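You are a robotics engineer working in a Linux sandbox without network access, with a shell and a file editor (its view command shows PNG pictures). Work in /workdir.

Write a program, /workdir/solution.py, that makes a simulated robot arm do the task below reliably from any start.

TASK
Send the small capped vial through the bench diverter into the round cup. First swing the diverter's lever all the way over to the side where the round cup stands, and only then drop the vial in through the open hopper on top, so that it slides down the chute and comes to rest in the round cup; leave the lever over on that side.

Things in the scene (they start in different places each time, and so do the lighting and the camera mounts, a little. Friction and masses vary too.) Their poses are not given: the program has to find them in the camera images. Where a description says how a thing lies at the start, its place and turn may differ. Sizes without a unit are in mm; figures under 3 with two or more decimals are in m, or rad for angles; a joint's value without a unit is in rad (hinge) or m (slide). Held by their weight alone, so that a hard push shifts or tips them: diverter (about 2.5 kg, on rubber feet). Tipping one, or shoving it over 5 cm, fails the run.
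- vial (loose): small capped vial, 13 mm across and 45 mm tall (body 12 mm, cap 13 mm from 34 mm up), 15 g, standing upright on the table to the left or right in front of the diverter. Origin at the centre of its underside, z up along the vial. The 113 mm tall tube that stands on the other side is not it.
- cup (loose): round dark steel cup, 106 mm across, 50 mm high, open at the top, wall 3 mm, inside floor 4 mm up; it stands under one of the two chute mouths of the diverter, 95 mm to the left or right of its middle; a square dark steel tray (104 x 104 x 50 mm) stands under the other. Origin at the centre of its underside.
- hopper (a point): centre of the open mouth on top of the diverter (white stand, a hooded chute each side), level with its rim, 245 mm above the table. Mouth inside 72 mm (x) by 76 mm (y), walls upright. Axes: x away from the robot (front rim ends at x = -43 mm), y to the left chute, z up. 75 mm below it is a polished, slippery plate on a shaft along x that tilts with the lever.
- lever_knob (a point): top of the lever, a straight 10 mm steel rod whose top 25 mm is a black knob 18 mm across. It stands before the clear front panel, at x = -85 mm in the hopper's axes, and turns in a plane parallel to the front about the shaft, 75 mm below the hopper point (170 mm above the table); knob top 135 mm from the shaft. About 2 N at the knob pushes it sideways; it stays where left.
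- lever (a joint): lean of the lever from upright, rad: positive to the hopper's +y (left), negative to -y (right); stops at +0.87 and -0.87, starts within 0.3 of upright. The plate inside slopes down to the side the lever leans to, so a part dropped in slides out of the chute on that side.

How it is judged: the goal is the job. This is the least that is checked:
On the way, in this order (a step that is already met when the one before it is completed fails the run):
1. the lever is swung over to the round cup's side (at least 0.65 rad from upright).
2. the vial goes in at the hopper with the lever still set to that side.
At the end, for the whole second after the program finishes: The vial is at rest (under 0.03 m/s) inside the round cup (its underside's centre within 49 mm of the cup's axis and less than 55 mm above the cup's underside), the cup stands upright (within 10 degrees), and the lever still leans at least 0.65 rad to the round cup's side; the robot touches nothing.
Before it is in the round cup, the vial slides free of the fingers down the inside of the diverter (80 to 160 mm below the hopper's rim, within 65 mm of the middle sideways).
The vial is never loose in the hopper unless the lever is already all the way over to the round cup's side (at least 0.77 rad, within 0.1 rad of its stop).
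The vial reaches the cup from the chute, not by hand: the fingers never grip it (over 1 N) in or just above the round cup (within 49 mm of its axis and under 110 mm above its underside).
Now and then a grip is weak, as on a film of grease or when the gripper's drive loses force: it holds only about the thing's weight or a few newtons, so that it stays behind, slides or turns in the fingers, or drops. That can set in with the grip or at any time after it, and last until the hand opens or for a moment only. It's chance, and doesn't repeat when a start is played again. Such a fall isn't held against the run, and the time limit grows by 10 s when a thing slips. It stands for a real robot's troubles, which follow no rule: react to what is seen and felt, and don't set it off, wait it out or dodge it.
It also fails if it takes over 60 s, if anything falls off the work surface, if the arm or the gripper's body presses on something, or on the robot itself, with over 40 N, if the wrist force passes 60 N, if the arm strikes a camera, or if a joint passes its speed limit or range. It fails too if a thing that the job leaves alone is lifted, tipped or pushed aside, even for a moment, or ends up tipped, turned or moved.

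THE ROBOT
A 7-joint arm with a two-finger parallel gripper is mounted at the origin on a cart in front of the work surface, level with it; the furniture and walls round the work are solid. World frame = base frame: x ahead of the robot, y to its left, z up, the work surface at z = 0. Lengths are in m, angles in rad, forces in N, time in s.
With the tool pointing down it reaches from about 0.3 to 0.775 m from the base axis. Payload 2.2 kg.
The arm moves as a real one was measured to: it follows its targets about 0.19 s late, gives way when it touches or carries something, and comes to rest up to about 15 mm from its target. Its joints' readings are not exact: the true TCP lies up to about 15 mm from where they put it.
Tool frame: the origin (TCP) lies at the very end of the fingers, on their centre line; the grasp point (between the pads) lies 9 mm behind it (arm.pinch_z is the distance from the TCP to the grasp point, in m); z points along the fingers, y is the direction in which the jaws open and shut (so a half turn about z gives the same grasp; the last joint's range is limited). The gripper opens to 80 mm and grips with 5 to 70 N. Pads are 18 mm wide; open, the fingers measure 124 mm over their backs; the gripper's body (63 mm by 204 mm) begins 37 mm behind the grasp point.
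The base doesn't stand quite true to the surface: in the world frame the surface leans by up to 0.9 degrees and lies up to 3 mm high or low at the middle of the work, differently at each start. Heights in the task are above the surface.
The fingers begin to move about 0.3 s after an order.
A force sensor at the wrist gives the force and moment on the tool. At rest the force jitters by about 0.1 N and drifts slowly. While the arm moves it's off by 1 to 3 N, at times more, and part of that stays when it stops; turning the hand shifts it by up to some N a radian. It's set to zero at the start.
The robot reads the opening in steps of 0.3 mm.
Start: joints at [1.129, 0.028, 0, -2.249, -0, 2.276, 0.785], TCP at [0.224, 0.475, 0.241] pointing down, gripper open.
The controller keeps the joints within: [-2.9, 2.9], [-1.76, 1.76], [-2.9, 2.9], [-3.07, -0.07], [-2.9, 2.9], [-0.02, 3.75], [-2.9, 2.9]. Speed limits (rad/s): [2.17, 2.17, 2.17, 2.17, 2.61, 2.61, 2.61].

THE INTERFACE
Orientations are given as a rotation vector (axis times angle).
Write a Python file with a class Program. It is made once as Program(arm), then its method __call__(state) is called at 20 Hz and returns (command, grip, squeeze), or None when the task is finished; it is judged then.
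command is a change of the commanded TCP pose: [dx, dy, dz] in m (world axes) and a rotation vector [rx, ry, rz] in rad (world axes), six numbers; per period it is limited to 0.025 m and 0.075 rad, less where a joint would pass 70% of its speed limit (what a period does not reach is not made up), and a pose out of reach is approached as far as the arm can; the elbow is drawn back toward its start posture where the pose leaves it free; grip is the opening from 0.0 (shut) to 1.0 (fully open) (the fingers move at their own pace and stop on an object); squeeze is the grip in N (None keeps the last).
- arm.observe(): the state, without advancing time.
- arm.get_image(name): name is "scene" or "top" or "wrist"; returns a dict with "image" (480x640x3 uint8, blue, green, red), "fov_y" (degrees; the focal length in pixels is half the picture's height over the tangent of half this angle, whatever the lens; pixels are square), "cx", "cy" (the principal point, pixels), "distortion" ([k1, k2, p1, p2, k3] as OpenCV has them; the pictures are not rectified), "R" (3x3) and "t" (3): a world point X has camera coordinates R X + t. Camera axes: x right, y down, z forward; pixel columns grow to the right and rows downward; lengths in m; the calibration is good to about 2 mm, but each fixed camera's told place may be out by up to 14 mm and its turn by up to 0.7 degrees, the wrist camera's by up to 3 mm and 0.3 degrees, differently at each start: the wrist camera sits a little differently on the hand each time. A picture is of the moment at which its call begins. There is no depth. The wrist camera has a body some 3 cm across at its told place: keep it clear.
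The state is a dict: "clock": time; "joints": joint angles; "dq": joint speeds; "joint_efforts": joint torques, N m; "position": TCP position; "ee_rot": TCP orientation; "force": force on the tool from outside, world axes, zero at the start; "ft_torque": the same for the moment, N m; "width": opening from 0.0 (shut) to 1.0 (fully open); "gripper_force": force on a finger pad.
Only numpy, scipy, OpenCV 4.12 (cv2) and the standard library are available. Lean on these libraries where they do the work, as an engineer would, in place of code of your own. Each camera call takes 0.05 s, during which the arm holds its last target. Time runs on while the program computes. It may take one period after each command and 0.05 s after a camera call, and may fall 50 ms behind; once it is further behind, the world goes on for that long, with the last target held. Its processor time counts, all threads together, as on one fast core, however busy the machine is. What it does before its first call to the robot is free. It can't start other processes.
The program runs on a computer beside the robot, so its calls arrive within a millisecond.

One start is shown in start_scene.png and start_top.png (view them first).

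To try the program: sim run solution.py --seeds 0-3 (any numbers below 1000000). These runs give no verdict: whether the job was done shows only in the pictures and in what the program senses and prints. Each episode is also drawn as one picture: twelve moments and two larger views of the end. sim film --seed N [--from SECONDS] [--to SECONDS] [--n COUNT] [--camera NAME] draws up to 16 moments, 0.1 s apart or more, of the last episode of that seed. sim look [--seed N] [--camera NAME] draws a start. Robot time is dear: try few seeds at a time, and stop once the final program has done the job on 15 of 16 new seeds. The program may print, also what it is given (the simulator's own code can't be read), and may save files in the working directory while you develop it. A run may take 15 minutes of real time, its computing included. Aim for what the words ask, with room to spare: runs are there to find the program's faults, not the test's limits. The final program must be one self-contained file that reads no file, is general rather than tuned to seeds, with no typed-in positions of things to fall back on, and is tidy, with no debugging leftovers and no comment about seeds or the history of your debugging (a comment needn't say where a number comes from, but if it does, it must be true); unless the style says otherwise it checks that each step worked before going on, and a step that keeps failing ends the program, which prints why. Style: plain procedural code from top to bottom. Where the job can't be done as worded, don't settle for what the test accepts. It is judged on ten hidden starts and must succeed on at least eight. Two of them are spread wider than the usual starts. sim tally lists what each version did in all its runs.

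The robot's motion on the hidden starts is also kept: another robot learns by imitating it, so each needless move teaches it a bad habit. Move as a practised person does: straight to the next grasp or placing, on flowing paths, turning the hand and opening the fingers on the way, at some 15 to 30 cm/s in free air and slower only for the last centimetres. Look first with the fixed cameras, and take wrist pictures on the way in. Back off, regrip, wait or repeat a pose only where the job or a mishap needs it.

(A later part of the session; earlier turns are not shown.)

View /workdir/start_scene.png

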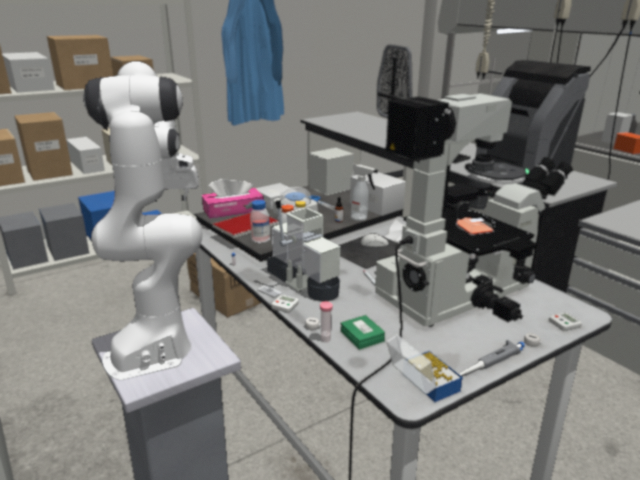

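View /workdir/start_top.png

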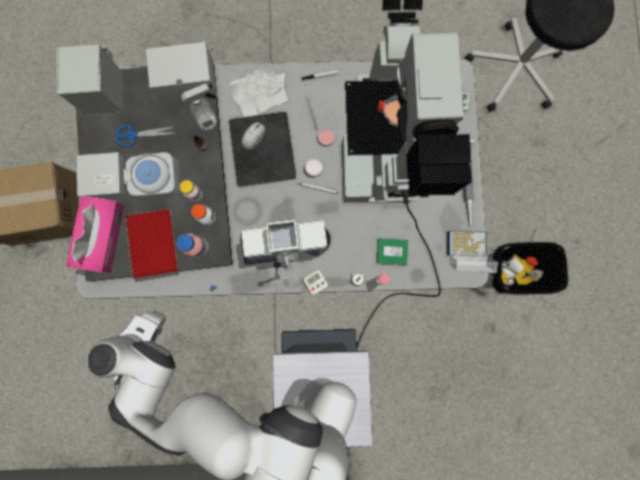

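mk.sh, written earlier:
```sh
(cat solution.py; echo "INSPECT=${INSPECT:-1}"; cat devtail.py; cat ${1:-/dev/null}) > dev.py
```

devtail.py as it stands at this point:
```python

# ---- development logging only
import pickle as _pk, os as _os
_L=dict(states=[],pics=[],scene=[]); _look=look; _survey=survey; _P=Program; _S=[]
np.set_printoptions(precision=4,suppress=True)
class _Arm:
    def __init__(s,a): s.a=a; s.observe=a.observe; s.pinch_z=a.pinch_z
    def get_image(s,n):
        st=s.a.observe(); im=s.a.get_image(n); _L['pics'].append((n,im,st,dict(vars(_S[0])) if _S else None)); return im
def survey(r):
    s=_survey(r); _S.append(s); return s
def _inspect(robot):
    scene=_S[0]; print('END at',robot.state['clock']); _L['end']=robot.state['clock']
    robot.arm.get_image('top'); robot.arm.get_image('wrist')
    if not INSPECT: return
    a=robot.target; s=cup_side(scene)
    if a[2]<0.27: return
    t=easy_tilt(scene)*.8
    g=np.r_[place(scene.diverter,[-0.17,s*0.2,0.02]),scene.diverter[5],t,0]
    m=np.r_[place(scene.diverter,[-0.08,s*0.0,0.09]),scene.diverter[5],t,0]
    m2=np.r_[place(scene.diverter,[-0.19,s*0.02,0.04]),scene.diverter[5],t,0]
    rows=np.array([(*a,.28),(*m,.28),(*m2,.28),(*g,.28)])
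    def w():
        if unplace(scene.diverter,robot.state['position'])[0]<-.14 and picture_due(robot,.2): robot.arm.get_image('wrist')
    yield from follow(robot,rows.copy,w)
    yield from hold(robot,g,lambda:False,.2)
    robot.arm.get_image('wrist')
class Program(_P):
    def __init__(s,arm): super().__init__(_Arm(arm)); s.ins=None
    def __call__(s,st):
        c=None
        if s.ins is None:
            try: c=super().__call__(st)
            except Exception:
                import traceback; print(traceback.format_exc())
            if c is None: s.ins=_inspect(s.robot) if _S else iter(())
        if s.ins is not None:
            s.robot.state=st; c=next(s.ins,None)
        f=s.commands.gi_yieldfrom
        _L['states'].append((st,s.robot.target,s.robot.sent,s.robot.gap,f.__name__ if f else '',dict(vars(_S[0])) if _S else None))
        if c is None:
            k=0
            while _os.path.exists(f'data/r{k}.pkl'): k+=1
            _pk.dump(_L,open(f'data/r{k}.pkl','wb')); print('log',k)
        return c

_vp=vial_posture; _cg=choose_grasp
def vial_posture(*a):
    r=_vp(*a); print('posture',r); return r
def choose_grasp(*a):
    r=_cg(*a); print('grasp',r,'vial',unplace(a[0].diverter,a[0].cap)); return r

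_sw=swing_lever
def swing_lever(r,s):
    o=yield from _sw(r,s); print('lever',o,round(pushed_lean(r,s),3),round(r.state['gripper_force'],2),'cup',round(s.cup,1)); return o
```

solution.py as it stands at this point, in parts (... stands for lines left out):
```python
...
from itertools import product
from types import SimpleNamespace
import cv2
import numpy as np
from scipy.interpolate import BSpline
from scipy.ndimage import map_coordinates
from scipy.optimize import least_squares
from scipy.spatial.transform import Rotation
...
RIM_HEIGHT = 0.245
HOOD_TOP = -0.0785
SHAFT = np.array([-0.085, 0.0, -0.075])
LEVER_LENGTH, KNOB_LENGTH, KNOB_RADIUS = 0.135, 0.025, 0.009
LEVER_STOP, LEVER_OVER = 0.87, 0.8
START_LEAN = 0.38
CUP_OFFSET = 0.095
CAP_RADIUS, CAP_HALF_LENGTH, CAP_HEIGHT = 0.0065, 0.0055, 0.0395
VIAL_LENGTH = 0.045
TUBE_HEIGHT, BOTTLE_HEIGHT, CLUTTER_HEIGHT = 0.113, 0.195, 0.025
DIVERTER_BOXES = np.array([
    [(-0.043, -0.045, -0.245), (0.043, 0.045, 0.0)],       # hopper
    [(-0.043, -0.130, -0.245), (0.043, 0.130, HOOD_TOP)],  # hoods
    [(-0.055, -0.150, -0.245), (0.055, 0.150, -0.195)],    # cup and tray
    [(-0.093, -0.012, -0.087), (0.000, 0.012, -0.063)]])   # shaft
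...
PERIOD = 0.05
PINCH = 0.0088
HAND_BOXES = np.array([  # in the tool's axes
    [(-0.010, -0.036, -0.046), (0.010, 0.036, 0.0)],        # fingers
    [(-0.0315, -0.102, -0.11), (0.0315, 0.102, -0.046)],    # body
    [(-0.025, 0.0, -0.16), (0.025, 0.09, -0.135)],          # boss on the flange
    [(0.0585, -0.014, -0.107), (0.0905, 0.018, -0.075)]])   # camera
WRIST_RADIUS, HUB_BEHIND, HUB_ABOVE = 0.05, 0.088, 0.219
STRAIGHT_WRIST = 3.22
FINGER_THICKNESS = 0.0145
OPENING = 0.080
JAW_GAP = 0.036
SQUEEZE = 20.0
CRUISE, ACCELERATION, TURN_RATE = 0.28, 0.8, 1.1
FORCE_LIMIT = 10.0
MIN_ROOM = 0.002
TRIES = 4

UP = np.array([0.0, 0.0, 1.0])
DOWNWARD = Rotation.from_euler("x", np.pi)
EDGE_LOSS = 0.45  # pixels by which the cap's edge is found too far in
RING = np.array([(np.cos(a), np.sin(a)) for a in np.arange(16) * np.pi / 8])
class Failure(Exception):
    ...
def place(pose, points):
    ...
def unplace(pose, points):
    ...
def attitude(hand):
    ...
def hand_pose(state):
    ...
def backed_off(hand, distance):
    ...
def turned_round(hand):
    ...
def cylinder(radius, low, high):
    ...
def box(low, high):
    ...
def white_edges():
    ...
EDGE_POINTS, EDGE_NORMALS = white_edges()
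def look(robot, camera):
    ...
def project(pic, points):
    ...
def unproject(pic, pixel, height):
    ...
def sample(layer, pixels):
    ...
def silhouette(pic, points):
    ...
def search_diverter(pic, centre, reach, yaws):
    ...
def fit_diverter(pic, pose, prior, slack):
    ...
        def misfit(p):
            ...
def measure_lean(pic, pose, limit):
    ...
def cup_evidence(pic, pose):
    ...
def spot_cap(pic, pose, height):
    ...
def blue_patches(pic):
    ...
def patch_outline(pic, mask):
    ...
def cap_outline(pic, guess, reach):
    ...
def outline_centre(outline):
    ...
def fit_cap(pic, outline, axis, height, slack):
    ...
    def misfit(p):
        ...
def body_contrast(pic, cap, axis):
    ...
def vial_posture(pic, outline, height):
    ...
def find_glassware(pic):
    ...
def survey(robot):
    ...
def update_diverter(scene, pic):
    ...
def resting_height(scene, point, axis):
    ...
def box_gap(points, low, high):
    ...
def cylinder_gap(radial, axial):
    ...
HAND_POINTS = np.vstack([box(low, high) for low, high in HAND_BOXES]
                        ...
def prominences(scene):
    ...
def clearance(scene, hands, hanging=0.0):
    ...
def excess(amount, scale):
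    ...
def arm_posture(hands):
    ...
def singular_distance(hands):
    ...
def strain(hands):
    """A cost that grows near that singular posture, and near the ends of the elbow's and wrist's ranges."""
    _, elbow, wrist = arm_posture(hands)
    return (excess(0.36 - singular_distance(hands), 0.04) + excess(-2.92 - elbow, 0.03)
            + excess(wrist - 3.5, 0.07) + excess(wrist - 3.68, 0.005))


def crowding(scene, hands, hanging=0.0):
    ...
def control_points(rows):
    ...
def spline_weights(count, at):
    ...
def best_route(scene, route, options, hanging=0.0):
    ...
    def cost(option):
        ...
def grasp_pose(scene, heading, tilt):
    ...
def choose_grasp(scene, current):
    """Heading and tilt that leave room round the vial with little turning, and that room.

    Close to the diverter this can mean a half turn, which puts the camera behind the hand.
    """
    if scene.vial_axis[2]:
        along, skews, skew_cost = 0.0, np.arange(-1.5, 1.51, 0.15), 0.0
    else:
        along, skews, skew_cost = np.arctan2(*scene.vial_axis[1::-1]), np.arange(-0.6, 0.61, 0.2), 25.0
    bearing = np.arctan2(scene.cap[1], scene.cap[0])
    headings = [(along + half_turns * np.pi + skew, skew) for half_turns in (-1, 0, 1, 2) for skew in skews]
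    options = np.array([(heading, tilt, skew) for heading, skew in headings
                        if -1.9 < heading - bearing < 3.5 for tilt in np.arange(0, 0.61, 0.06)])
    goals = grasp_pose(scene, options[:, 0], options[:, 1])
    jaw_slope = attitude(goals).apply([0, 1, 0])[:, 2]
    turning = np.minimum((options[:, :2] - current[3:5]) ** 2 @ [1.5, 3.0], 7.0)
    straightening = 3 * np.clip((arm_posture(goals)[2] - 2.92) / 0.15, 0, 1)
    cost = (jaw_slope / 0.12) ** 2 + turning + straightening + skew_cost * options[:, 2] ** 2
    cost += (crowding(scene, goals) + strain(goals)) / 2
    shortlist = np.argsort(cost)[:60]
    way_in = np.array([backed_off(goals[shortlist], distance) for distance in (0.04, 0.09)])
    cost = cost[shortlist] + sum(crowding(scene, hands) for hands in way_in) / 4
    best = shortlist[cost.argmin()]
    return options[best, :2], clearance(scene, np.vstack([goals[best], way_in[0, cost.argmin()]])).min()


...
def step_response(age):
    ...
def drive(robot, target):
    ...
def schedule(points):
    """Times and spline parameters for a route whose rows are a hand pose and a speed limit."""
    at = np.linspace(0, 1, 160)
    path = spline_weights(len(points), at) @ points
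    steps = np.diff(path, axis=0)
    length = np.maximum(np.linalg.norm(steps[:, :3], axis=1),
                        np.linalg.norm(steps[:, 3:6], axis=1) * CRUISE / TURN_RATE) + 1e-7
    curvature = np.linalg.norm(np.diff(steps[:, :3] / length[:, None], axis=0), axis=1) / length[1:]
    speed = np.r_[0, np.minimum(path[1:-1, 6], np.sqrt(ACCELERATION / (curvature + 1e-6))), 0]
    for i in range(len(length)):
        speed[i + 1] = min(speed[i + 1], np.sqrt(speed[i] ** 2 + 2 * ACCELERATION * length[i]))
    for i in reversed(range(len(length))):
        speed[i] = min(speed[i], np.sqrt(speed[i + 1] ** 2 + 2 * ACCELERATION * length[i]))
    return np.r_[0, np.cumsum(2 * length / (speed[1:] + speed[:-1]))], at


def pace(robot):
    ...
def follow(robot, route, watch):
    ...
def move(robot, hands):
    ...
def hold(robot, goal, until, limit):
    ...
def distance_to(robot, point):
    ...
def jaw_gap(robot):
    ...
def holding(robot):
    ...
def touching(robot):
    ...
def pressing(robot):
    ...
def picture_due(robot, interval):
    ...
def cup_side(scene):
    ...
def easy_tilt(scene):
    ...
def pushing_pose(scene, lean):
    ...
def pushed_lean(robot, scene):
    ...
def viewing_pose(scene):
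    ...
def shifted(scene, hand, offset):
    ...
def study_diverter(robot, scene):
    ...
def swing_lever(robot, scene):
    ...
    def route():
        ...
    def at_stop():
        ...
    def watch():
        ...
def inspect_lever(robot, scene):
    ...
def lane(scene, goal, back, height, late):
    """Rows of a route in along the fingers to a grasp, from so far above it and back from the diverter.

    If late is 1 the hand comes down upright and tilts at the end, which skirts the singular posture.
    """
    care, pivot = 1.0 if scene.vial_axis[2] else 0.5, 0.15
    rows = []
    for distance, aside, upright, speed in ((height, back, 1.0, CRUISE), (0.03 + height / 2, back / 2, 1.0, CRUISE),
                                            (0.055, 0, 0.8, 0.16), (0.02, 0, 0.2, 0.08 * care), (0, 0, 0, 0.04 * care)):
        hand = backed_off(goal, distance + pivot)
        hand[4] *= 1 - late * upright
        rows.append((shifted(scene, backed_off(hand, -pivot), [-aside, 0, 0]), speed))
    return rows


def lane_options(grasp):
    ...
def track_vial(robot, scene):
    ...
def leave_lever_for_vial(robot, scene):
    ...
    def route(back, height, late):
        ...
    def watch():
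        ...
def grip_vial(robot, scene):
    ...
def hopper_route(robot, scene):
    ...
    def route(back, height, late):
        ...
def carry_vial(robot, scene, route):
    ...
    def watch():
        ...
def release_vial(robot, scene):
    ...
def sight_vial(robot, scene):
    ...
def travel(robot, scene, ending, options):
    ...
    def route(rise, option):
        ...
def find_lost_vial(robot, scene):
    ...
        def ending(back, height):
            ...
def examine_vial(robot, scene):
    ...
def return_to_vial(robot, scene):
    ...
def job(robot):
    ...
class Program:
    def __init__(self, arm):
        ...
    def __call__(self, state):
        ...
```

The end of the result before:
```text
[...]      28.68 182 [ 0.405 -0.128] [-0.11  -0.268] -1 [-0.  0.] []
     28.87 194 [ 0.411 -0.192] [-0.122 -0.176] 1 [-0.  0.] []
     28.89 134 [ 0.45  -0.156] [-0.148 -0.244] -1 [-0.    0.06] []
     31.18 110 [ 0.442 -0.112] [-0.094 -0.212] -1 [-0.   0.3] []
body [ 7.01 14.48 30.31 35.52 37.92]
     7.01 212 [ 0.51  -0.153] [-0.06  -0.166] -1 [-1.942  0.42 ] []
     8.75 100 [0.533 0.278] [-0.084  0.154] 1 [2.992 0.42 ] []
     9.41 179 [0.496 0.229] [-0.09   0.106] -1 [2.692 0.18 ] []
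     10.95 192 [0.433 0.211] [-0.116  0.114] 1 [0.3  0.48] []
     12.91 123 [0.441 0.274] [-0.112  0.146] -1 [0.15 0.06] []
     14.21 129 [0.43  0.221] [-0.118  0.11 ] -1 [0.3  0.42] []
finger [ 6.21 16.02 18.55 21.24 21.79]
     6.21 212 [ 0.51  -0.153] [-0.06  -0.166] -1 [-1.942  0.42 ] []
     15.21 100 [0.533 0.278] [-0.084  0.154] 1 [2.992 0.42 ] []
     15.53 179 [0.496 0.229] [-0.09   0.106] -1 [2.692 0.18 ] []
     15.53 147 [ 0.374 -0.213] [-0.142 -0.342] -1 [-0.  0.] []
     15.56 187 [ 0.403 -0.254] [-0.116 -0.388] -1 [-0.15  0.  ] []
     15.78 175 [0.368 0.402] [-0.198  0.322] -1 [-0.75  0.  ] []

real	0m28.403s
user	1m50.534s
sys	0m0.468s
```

```bash
cd /workdir && sed -i 's/if -1.9 < heading - bearing < 3.5 for/if -1.9 < heading - bearing < 3.05 for/' solution.py; export OMP_NUM_THREADS=1 OPENBLAS_NUM_THREADS=1; python3 fake.py 188 | sed -n 46,125p;  python3 fake.py 210 | tail -1; time python3 fake.py 1000 1200
```

```text
4.60 leave [-0.084 -0.074  0.005] [0.044 0.349 0.   ] [ 0.12 -0.18 -0.28 -2.59 -0.12  2.76  0.68] [176.  35.  99.] [0. 0. 0.]
4.70 leave [-0.084 -0.074  0.005] [0.044 0.349 0.   ] [ 0.11 -0.18 -0.27 -2.59 -0.12  2.76  0.68] [176.  35.  99.] [0. 0. 0.]
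4.80 leave [-0.085 -0.073  0.007] [0.044 0.349 0.   ] [ 0.11 -0.19 -0.26 -2.59 -0.12  2.76  0.68] [178.  37.  99.] [0. 0. 0.]
4.90 leave [-0.088 -0.07   0.012] [0.044 0.349 0.   ] [ 0.1  -0.21 -0.25 -2.6  -0.12  2.74  0.69] [184.  42.  99.] [0. 0. 0.]
5.00 leave [-0.095 -0.067  0.019] [0.044 0.349 0.   ] [ 0.08 -0.25 -0.23 -2.62 -0.13  2.72  0.7 ] [194.  51.  99.] [-0. -0. -0.]
5.10 leave [-0.107 -0.065  0.023] [0.043 0.347 0.   ] [ 0.07 -0.29 -0.22 -2.65 -0.14  2.71  0.7 ] [205.  61.  19.] [-0. -0. -0.]
5.20 leave [-0.121 -0.064  0.021] [ 0.037  0.338 -0.   ] [ 0.05 -0.33 -0.21 -2.69 -0.15  2.7   0.71] [213.  62.  25.] [-0.  0. -0.]
5.30 leave [-0.137 -0.064  0.01 ] [ 0.023  0.312 -0.001] [ 0.04 -0.35 -0.2  -2.73 -0.15  2.69  0.72] [217.  58.  36.] [-0.  0. -0.]
5.40 leave [-0.155 -0.063 -0.009] [-0.001  0.268 -0.001] [ 0.02 -0.35 -0.2  -2.77 -0.14  2.69  0.74] [217.  55.  52.] [-0.  0.  0.]
5.50 leave [-0.172 -0.063 -0.031] [-0.031  0.215 -0.   ] [ 0.01 -0.34 -0.19 -2.8  -0.14  2.68  0.75] [213.  48.  67.] [-0.  0.  0.]
5.60 leave [-0.189 -0.061 -0.055] [-0.063  0.157  0.   ] [ 0.   -0.31 -0.19 -2.83 -0.12  2.68  0.77] [209.  31.  82.] [-0.  0.  0.]
5.70 leave [-0.204 -0.06  -0.079] [-0.094  0.1    0.001] [-0.   -0.26 -0.19 -2.85 -0.11  2.69  0.78] [204.  31.  97.] [-0. -0.  0.]
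5.80 leave [-0.217 -0.059 -0.102] [-0.122  0.05   0.001] [-0.01 -0.21 -0.19 -2.87 -0.09  2.71  0.79] [199.  35. 109.] [-0. -0. -0.]
5.90 leave [-0.225 -0.059 -0.12 ] [-0.142  0.014  0.   ] [-0.01 -0.16 -0.19 -2.87 -0.07  2.73  0.8 ] [193.  41. 116.] [ 0. -0. -0.]
6.00 leave [-0.227 -0.059 -0.134] [-0.152 -0.002  0.   ] [-0.01 -0.11 -0.19 -2.87 -0.05  2.76  0.79] [188.  42. 117.] [ 0. -0. -0.]
6.10 leave [-0.223 -0.061 -0.146] [-0.154  0.001  0.   ] [-0.01 -0.05 -0.18 -2.85 -0.03  2.81  0.77] [182.  39. 113.] [ 0. -0. -0.]
6.20 leave [-0.212 -0.063 -0.159] [-0.153  0.028  0.001] [-0.    0.02 -0.17 -2.83  0.02  2.88  0.74] [172.  36. 107.] [ 0. -0. -0.]
6.30 leave [-0.198 -0.066 -0.173] [-0.151  0.074  0.001] [-0.02  0.1  -0.14 -2.81  0.09  2.99  0.69] [160.  34. 100.] [ 0. -0. -0.]
6.40 leave [-0.185 -0.069 -0.183] [-0.149  0.131 -0.001] [-0.06  0.17 -0.08 -2.79  0.16  3.09  0.63] [146.  35.  96.] [-0. -0. -0.]
6.50 leave [-0.173 -0.072 -0.191] [-0.15   0.187 -0.003] [-0.12  0.23 -0.01 -2.78  0.21  3.19  0.59] [136.  35.  93.] [0. 0. 0.]
6.60 leave [-0.163 -0.075 -0.195] [-0.151  0.237 -0.004] [-0.19  0.27  0.06 -2.77  0.23  3.28  0.57] [130.  36.  91.] [0. 0. 0.]
6.70 leave [-0.155 -0.076 -0.199] [-0.151  0.281 -0.002] [-0.23  0.31  0.1  -2.75  0.22  3.35  0.58] [127.  36.  84.] [0. 0. 0.]
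6.80 leave [-0.147 -0.077 -0.202] [-0.151  0.317  0.   ] [-0.27  0.35  0.13 -2.74  0.2   3.41  0.59] [125.  36.  76.] [1. 0. 0.]
6.90 leave [-0.14  -0.079 -0.205] [-0.151  0.348  0.002] [-0.28  0.38  0.14 -2.73  0.17  3.46  0.6 ] [123.  36.  70.] [ 0.  0. -0.]
7.00 leave [-0.135 -0.08  -0.209] [-0.15   0.374  0.003] [-0.29  0.41  0.14 -2.72  0.16  3.5   0.61] [122.  33.  64.] [ 0. -0. -0.]
7.10 leave [-0.13  -0.081 -0.212] [-0.149  0.395  0.002] [-0.29  0.44  0.13 -2.71  0.15  3.54  0.61] [120.  30.  60.] [ 0. -0. -0.]
7.20 grip_ [-0.127 -0.082 -0.215] [-0.149  0.41   0.001] [-0.28  0.46  0.13 -2.7   0.14  3.57  0.62] [118.  29.  57.] [ 0. -0. -0.]
7.30 grip_ [-0.124 -0.083 -0.217] [-0.149  0.42   0.   ] [-0.28  0.47  0.13 -2.69  0.13  3.58  0.62] [118.  27.  56.] [ 0. -0. -0.]
7.40 grip_ [-0.124 -0.083 -0.217] [-0.149  0.423 -0.   ] [-0.28  0.48  0.12 -2.69  0.13  3.59  0.62] [118.  27.  56.] [ 0. -0. -0.]
7.50 carry [-0.124 -0.083 -0.217] [-0.15   0.422 -0.001] [-0.28  0.48  0.12 -2.69  0.13  3.59  0.63] [118.  27.  56.] [ 0. -0. -0.]
7.60 carry [-0.125 -0.083 -0.216] [-0.15   0.419 -0.001] [-0.27  0.47  0.11 -2.69  0.12  3.58  0.63] [118.  27.  57.] [ 0. -0.  0.]
7.70 carry [-0.128 -0.082 -0.214] [-0.15   0.405 -0.   ] [-0.27  0.45  0.11 -2.7   0.12  3.56  0.63] [120.  29.  60.] [ 0. -0.  0.]
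7.80 carry [-0.136 -0.08  -0.209] [-0.15   0.368 -0.001] [-0.26  0.41  0.1  -2.72  0.13  3.5   0.63] [124.  33.  67.] [-0.  0.  0.]
7.90 carry [-0.149 -0.078 -0.201] [-0.149  0.302 -0.002] [-0.23  0.33  0.08 -2.75  0.15  3.38  0.63] [128.  37.  81.] [-0.  0.  0.]
8.00 carry [-0.168 -0.074 -0.191] [-0.149  0.211 -0.004] [-0.15  0.24  0.01 -2.78  0.16  3.23  0.63] [138.  34.  96.] [-0.  0.  0.]
8.10 carry [-0.189 -0.068 -0.177] [-0.149  0.116  0.001] [-0.06  0.14 -0.09 -2.8   0.12  3.06  0.66] [153.  33. 101.] [-0.  1.  0.]
8.20 carry [-0.208 -0.062 -0.16 ] [-0.15   0.041  0.007] [ 0.01  0.03 -0.17 -2.83  0.05  2.9   0.72] [171.  34. 108.] [-1.  0.  0.]
8.30 carry [-0.222 -0.059 -0.145] [-0.151 -0.     0.007] [ 0.03 -0.05 -0.21 -2.85 -0.01  2.8   0.76] [182.  38. 116.] [-0. -0.  0.]
8.40 carry [-0.229 -0.058 -0.132] [-0.15  -0.01   0.002] [ 0.02 -0.12 -0.21 -2.87 -0.06  2.74  0.79] [189.  42. 121.] [-0. -1.  0.]
8.50 carry [-0.227 -0.058 -0.119] [-0.144  0.006 -0.002] [-0.   -0.16 -0.2  -2.87 -0.08  2.71  0.81] [194.  42. 120.] [ 0. -1.  0.]
8.60 carry [-0.219 -0.057 -0.102] [-0.13   0.04  -0.004] [-0.01 -0.21 -0.18 -2.87 -0.09  2.69  0.81] [200.  37. 112.] [ 0. -0.  0.]
8.70 carry [-0.207 -0.055 -0.08 ] [-0.11   0.086 -0.004] [-0.02 -0.27 -0.16 -2.86 -0.1   2.68  0.81] [205.  34. 101.] [0. 0. 1.]
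8.80 carry [-0.194 -0.052 -0.055] [-0.087  0.138 -0.003] [-0.02 -0.32 -0.14 -2.84 -0.1   2.66  0.8 ] [211.  35.  87.] [-0.  0.  1.]
8.90 carry [-0.179 -0.048 -0.03 ] [-0.063  0.19  -0.001] [-0.01 -0.36 -0.13 -2.82 -0.1   2.64  0.79] [219.  54.  75.] [-0.  0.  0.]
9.00 carry [-0.165 -0.045 -0.005] [-0.039  0.241 -0.   ] [-0.   -0.4  -0.12 -2.79 -0.09  2.63  0.78] [227.  67.  64.] [-0.  0.  0.]
9.10 carry [-0.149 -0.041  0.019] [-0.016  0.29   0.001] [ 0.01 -0.42 -0.12 -2.75 -0.09  2.63  0.77] [232.  72.  57.] [-0.  0.  0.]
9.20 carry [-0.132 -0.037  0.039] [0.005 0.335 0.001] [ 0.02 -0.41 -0.11 -2.71 -0.08  2.63  0.75] [235.  83.  57.] [-0.  0.  0.]
9.30 carry [-0.113 -0.032  0.057] [0.023 0.374 0.001] [ 0.03 -0.4  -0.1  -2.66 -0.08  2.64  0.75] [236.  95.  63.] [0. 0. 0.]
9.40 carry [-0.091 -0.027  0.07 ] [0.036 0.403 0.001] [ 0.04 -0.36 -0.09 -2.6  -0.07  2.65  0.74] [232.  98.  70.] [ 0.  0. -0.]
9.50 carry [-0.068 -0.021  0.076] [0.044 0.42  0.   ] [ 0.05 -0.3  -0.09 -2.54 -0.05  2.66  0.74] [223.  94.  77.] [ 0.  0. -0.]
9.60 carry [-0.046 -0.015  0.075] [0.046 0.425 0.   ] [ 0.06 -0.23 -0.08 -2.48 -0.04  2.67  0.74] [211.  88.  71.] [-0.  0. -0.]
9.70 carry [-0.026 -0.009  0.068] [0.046 0.424 0.   ] [ 0.06 -0.16 -0.07 -2.43 -0.02  2.69  0.75] [197.  82.  99.] [-0. -0. -0.]
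9.80 carry [-0.012 -0.005  0.057] [0.045 0.422 0.   ] [ 0.07 -0.1  -0.07 -2.39 -0.01  2.71  0.75] [182.  74.  99.] [-0. -0.  0.]
9.90 carry [-0.003 -0.002  0.045] [0.044 0.421 0.   ] [ 0.07 -0.06 -0.06 -2.38 -0.01  2.74  0.75] [168.  66.  99.] [-0. -0.  0.]
10.00 carry [ 0.002 -0.001  0.033] [0.044 0.42  0.   ] [ 0.07 -0.02 -0.06 -2.37 -0.    2.77  0.75] [156.  58.  99.] [-0. -0.  0.]
10.10 carry [ 0.004 -0.     0.022] [ 0.043  0.42  -0.   ] [ 0.07 -0.   -0.06 -2.37 -0.    2.79  0.75] [147.  51.  99.] [-0. -0.  1.]
10.20 carry [ 0.004 -0.     0.014] [ 0.043  0.42  -0.   ] [ 0.07  0.01 -0.06 -2.38  0.    2.81  0.75] [140.  42.  99.] [-0. -0.  1.]
10.30 relea [ 0.004 -0.     0.008] [ 0.044  0.42  -0.   ] [ 0.06  0.03 -0.06 -2.38  0.    2.83  0.75] [135.  37.  99.] [-0.  0.  0.]
10.40 relea [ 0.004 -0.     0.005] [ 0.044  0.42  -0.   ] [ 0.06  0.03 -0.05 -2.39  0.    2.84  0.75] [133.  34.  99.] [-0.  0.  0.]
10.50 relea [ 0.004 -0.     0.005] [ 0.044  0.42  -0.   ] [ 0.06  0.03 -0.05 -2.39  0.    2.84  0.75] [133.  33.  99.] [-0.  0.  0.]
10.60 relea [ 0.004 -0.     0.008] [ 0.044  0.42  -0.   ] [ 0.06  0.02 -0.05 -2.38  0.    2.83  0.75] [136.  37.  99.] [-0.  0.  0.]
10.70 relea [ 0.004 -0.     0.018] [0.044 0.42  0.   ] [ 0.06  0.01 -0.05 -2.38  0.    2.8   0.75] [143.  47.  99.] [-0.  0.  0.]
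10.80 relea [ 0.004 -0.     0.033] [0.044 0.42  0.   ] [ 0.06 -0.02 -0.05 -2.36 -0.    2.76  0.75] [156.  59.  99.] [-0.  0.  0.]
10.90 relea [ 0.004 -0.     0.046] [ 0.044  0.42  -0.   ] [ 0.05 -0.04 -0.05 -2.35 -0.    2.73  0.75] [167.  70.  99.] [-1.  0.  0.]
({'hub': 99, 'body': np.float64(26.99531934291348), 'finger': np.float64(19.40054817506326), 'trim': np.float64(0.7368715114060375), 'cpu': 0.115958707, 't': 10.90000000000002, 'q4': np.float64(-2.8707107601522166), 'q6': np.float64(3.5876166208966924), 'q5': np.float64(0.22624897073911834), 'q7': np.float64(1.0091966247710482), 'dq': np.float64(1.735000981965742), 'done': 1.0}, (188, array([ 0.45 , -0.083]), array([-0.128, -0.082]), -1, array([-0.15,  0.42]), []))
({'hub': np.float64(68.41232750394019), 'body': np.float64(7.680573620849153), 'finger': np.float64(18.77119237974002), 'trim': np.float64(1.1514854195051751), 'cpu': 0.11463969500000004, 't': 11.100000000000023, 'q4': np.float64(-2.929481119192917), 'q6': np.float64(3.661129525628407), 'q5': np.float64(0.25715384099360705), 'q7': np.float64(1.0435660883466462), 'dq': np.float64(1.6315180923978456), 'done': 1.0}, (210, array([ 0.456, -0.122]), array([-0.096, -0.132]), -1, array([-0.3 ,  0.48]), []))
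t [ 9.8  10.2  11.05 12.35 14.4 ]
     14.4 1097 [0.466 0.19 ] [-0.089  0.124] 1 [3.142 0.42 ] []
     13.75 1119 [0.5   0.202] [-0.085  0.129] 1 [3.292 0.48 ] []
     13.6 1095 [0.497 0.194] [-0.094  0.089] -1 [3.292 0.48 ] []
     12.8 1090 [0.39  0.455] [-0.239  0.451] -1 [0.15 0.06] []
     12.8 1163 [0.437 0.178] [-0.063  0.196] 1 [1.642 0.   ] []
     12.75 1115 [0.419 0.351] [-0.229  0.366] 1 [0.6  0.54] []
q4 [-2.97 -2.92 -2.74 -2.58 -2.51]
     -2.97 1186 [0.401 0.186] [-0.057  0.213] 1 [-0.3  0. ] []
     -2.97 1132 [ 0.381 -0.176] [-0.113 -0.155] -1 [-0.3   0.36] []
q6 [2.71 2.8  2.89 3.56 3.7 ]
     3.7 1138 [ 0.442 -0.11 ] [-0.101 -0.122] -1 [-0.3   0.48] []
     3.66 1140 [0.437 0.174] [-0.099  0.153] 1 [0.15 0.48] []
q7 [0.78 0.84 1.15 2.12 2.76]
     2.76 1009 [0.396 0.434] [-0.254  0.348] 1 [-1.05  0.  ] []
     2.54 1194 [0.461 0.206] [-0.073  0.205] 1 [1.642 0.   ] []
q5 [0.09 0.14 0.23 0.35 0.45]
     0.45 1097 [0.466 0.19 ] [-0.089  0.124] 1 [3.142 0.42 ] []
     0.43 1010 [ 0.462 -0.153] [-0.057 -0.222] -1 [0.15 0.36] []
     0.43 1095 [0.497 0.194] [-0.094  0.089] -1 [3.292 0.48 ] []
     0.43 1119 [0.5   0.202] [-0.085  0.129] 1 [3.292 0.48 ] []
     0.4 1132 [ 0.381 -0.176] [-0.113 -0.155] -1 [-0.3   0.36] []
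     0.4 1126 [ 0.432 -0.114] [-0.101 -0.198] -1 [-0.   0.3] []
dq [0.66 0.69 0.85 1.59 1.71]
     1.71 1015 [0.419 0.178] [-0.135  0.09 ] -1 [0.15 0.36] []
     1.64 1034 [ 0.489 -0.119] [-0.138 -0.132] -1 [-0.3   0.42] []
trim [0.35 0.42 0.54 0.97 2.56]
     2.56 1008 [ 0.425 -0.133] [-0.119 -0.108] -1 [-0.3   0.42] []
     2.48 1138 [ 0.442 -0.11 ] [-0.101 -0.122] -1 [-0.3   0.48] []
cpu [0.07 0.07 0.08 0.12 0.16]
     0.16 1110 [0.419 0.369] [-0.136  0.332] 1 [0.9  0.54] []
     0.13 1000 [ 0.507 -0.123] [-0.113 -0.178] -1 [-0.15  0.42] []
done [1. 1. 1. 1. 1.]
hub [ 9.96 30.21 99.   99.   99.  ]
     9.96 1010 [ 0.462 -0.153] [-0.057 -0.222] -1 [0.15 0.36] []
     11.84 1075 [ 0.472 -0.153] [-0.09  -0.158] 1 [0.15 0.06] []
     14.44 1145 [ 0.403 -0.272] [-0.115 -0.262] -1 [-0.15  0.  ] []
     17.72 1109 [ 0.386 -0.225] [-0.13  -0.251] -1 [-0.15  0.  ] []
     23.77 1047 [ 0.481 -0.156] [-0.085 -0.194] -1 [-0.   0.3] []
     27.24 1126 [ 0.432 -0.114] [-0.101 -0.198] -1 [-0.   0.3] []
body [ 4.1  13.61 28.86 36.04 37.7 ]
     4.1 1044 [ 0.483 -0.081] [-0.091 -0.134] -1 [-0.3   0.48] []
     6.46 1107 [ 0.47  -0.115] [-0.1   -0.123] -1 [-0.3   0.48] []
     7.12 1138 [ 0.442 -0.11 ] [-0.101 -0.122] -1 [-0.3   0.48] []
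     8.18 1186 [0.401 0.186] [-0.057  0.213] 1 [-0.3  0. ] []
     9.42 1075 [ 0.472 -0.153] [-0.09  -0.158] 1 [0.15 0.06] []
     10.34 1012 [0.441 0.197] [-0.072  0.186] -1 [-0.15  0.06] []
finger [13.03 16.54 19.03 21.19 22.63]
     13.03 1012 [0.441 0.197] [-0.072  0.186] -1 [-0.15  0.06] []
     15.46 1195 [ 0.387 -0.173] [-0.13  -0.317] -1 [-0.15  0.  ] []
     15.85 1088 [ 0.401 -0.308] [-0.119 -0.452] -1 [-0.15  0.06] []
     15.9 1164 [ 0.395 -0.164] [-0.131 -0.28 ] -1 [0.15 0.  ] []
     15.97 1044 [ 0.483 -0.081] [-0.091 -0.134] -1 [-0.3   0.48] []
     15.98 1021 [0.399 0.442] [-0.057  0.489] 1 [0.3  0.06] []

real	0m46.051s
user	3m0.747s
sys	0m0.737s
```

```bash
cd /workdir && python3 - <<'E'
s=open('solution.py').read()
s=s.replace("if -1.9 < heading - bearing < 3.05","if -1.8 < heading - bearing < 3.05").replace("excess(wrist - 3.68, 0.005)","excess(wrist - 3.65, 0.005)")
s=s.replace("np.linalg.norm(steps[:, 3:6], axis=1) * CRUISE / TURN_RATE","np.linalg.norm(steps[:, 3:6] / TURN_RATES, axis=1) * CRUISE")
s=s.replace("CRUISE, ACCELERATION, TURN_RATE = 0.28, 0.8, 1.1","CRUISE, ACCELERATION = 0.28, 0.8\nTURN_RATES = np.array([1.1, 0.8, 0.8])")
s=s.replace("(0.055, 0, 0.8, 0.16), (0.02, 0, 0.2, 0.08 * care)","(0.055, 0, 0.8, 0.18), (0.02, 0, 0.1, 0.09 * care)")
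open('solution.py','w').write(s)
d=open('devtail.py').read()
d=d.replace("    if not INSPECT: return","    if not INSPECT or _F: return").replace("_S=[]\n","_S=[]; _F=[]\n_pr=print\ndef print(*a):\n    _pr(*a)\n    if str(a[0]).startswith('Stopped'): _F.append(1)\n",1)
open('devtail.py','w').write(d)
E
export OMP_NUM_THREADS=1 OPENBLAS_NUM_THREADS=1; python3 fake.py 100 220 | grep -v '^    ' ; sh mk.sh; sim run dev.py --seeds 2,188
```

```text
t [ 9.55 10.1  10.93 12.02 14.  ]
q4 [-2.93 -2.9  -2.75 -2.63 -2.56]
q6 [2.7  2.76 2.88 3.55 3.66]
q7 [0.88 0.98 1.24 1.92 2.55]
q5 [0.09 0.13 0.22 0.34 0.39]
dq [0.64 0.68 0.87 1.3  1.35]
trim [0.37 0.41 0.57 0.85 1.11]
cpu [0.07 0.07 0.08 0.12 0.12]
done [1. 1. 1. 1. 1.]
hub [23.43 32.23 95.45 99.   99.  ]
body [ 7.2  14.17 30.26 35.52 37.92]
finger [ 6.21 16.02 18.58 21.24 21.79]
seed 2: ran (15.25 s)
  peaks (forces smoothed over 0.04 s; joint_speed as a share of its limit): {'wrist_N': 4.23, 'joint_speed': 0.57}
  printed:
    lever True 0.847 2.23 cup -6.0
    grasp (array([-0.15,  0.36]), np.float64(0.02366778979882822)) vial [-0.088  -0.214  -0.2055]
    END at 11.75
    log 13
seed 188: ran (15.72 s, 0.27 s of it while the program computed)
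  peaks (forces smoothed over 0.04 s; joint_speed as a share of its limit): {'wrist_N': 4.3, 'joint_speed': 0.54}
  printed:
    lever True 0.873 1.86 cup -7.5
    grasp (array([-0.3 ,  0.42]), np.float64(0.019579164732328257)) vial [-0.128  -0.082  -0.2055]
    END at 12.2
    log 12
seed 2 drawn, picture: /workdir/pics/film_20_2.png
seed 188 drawn, picture: /workdir/pics/film_20_188.png
2 run
```

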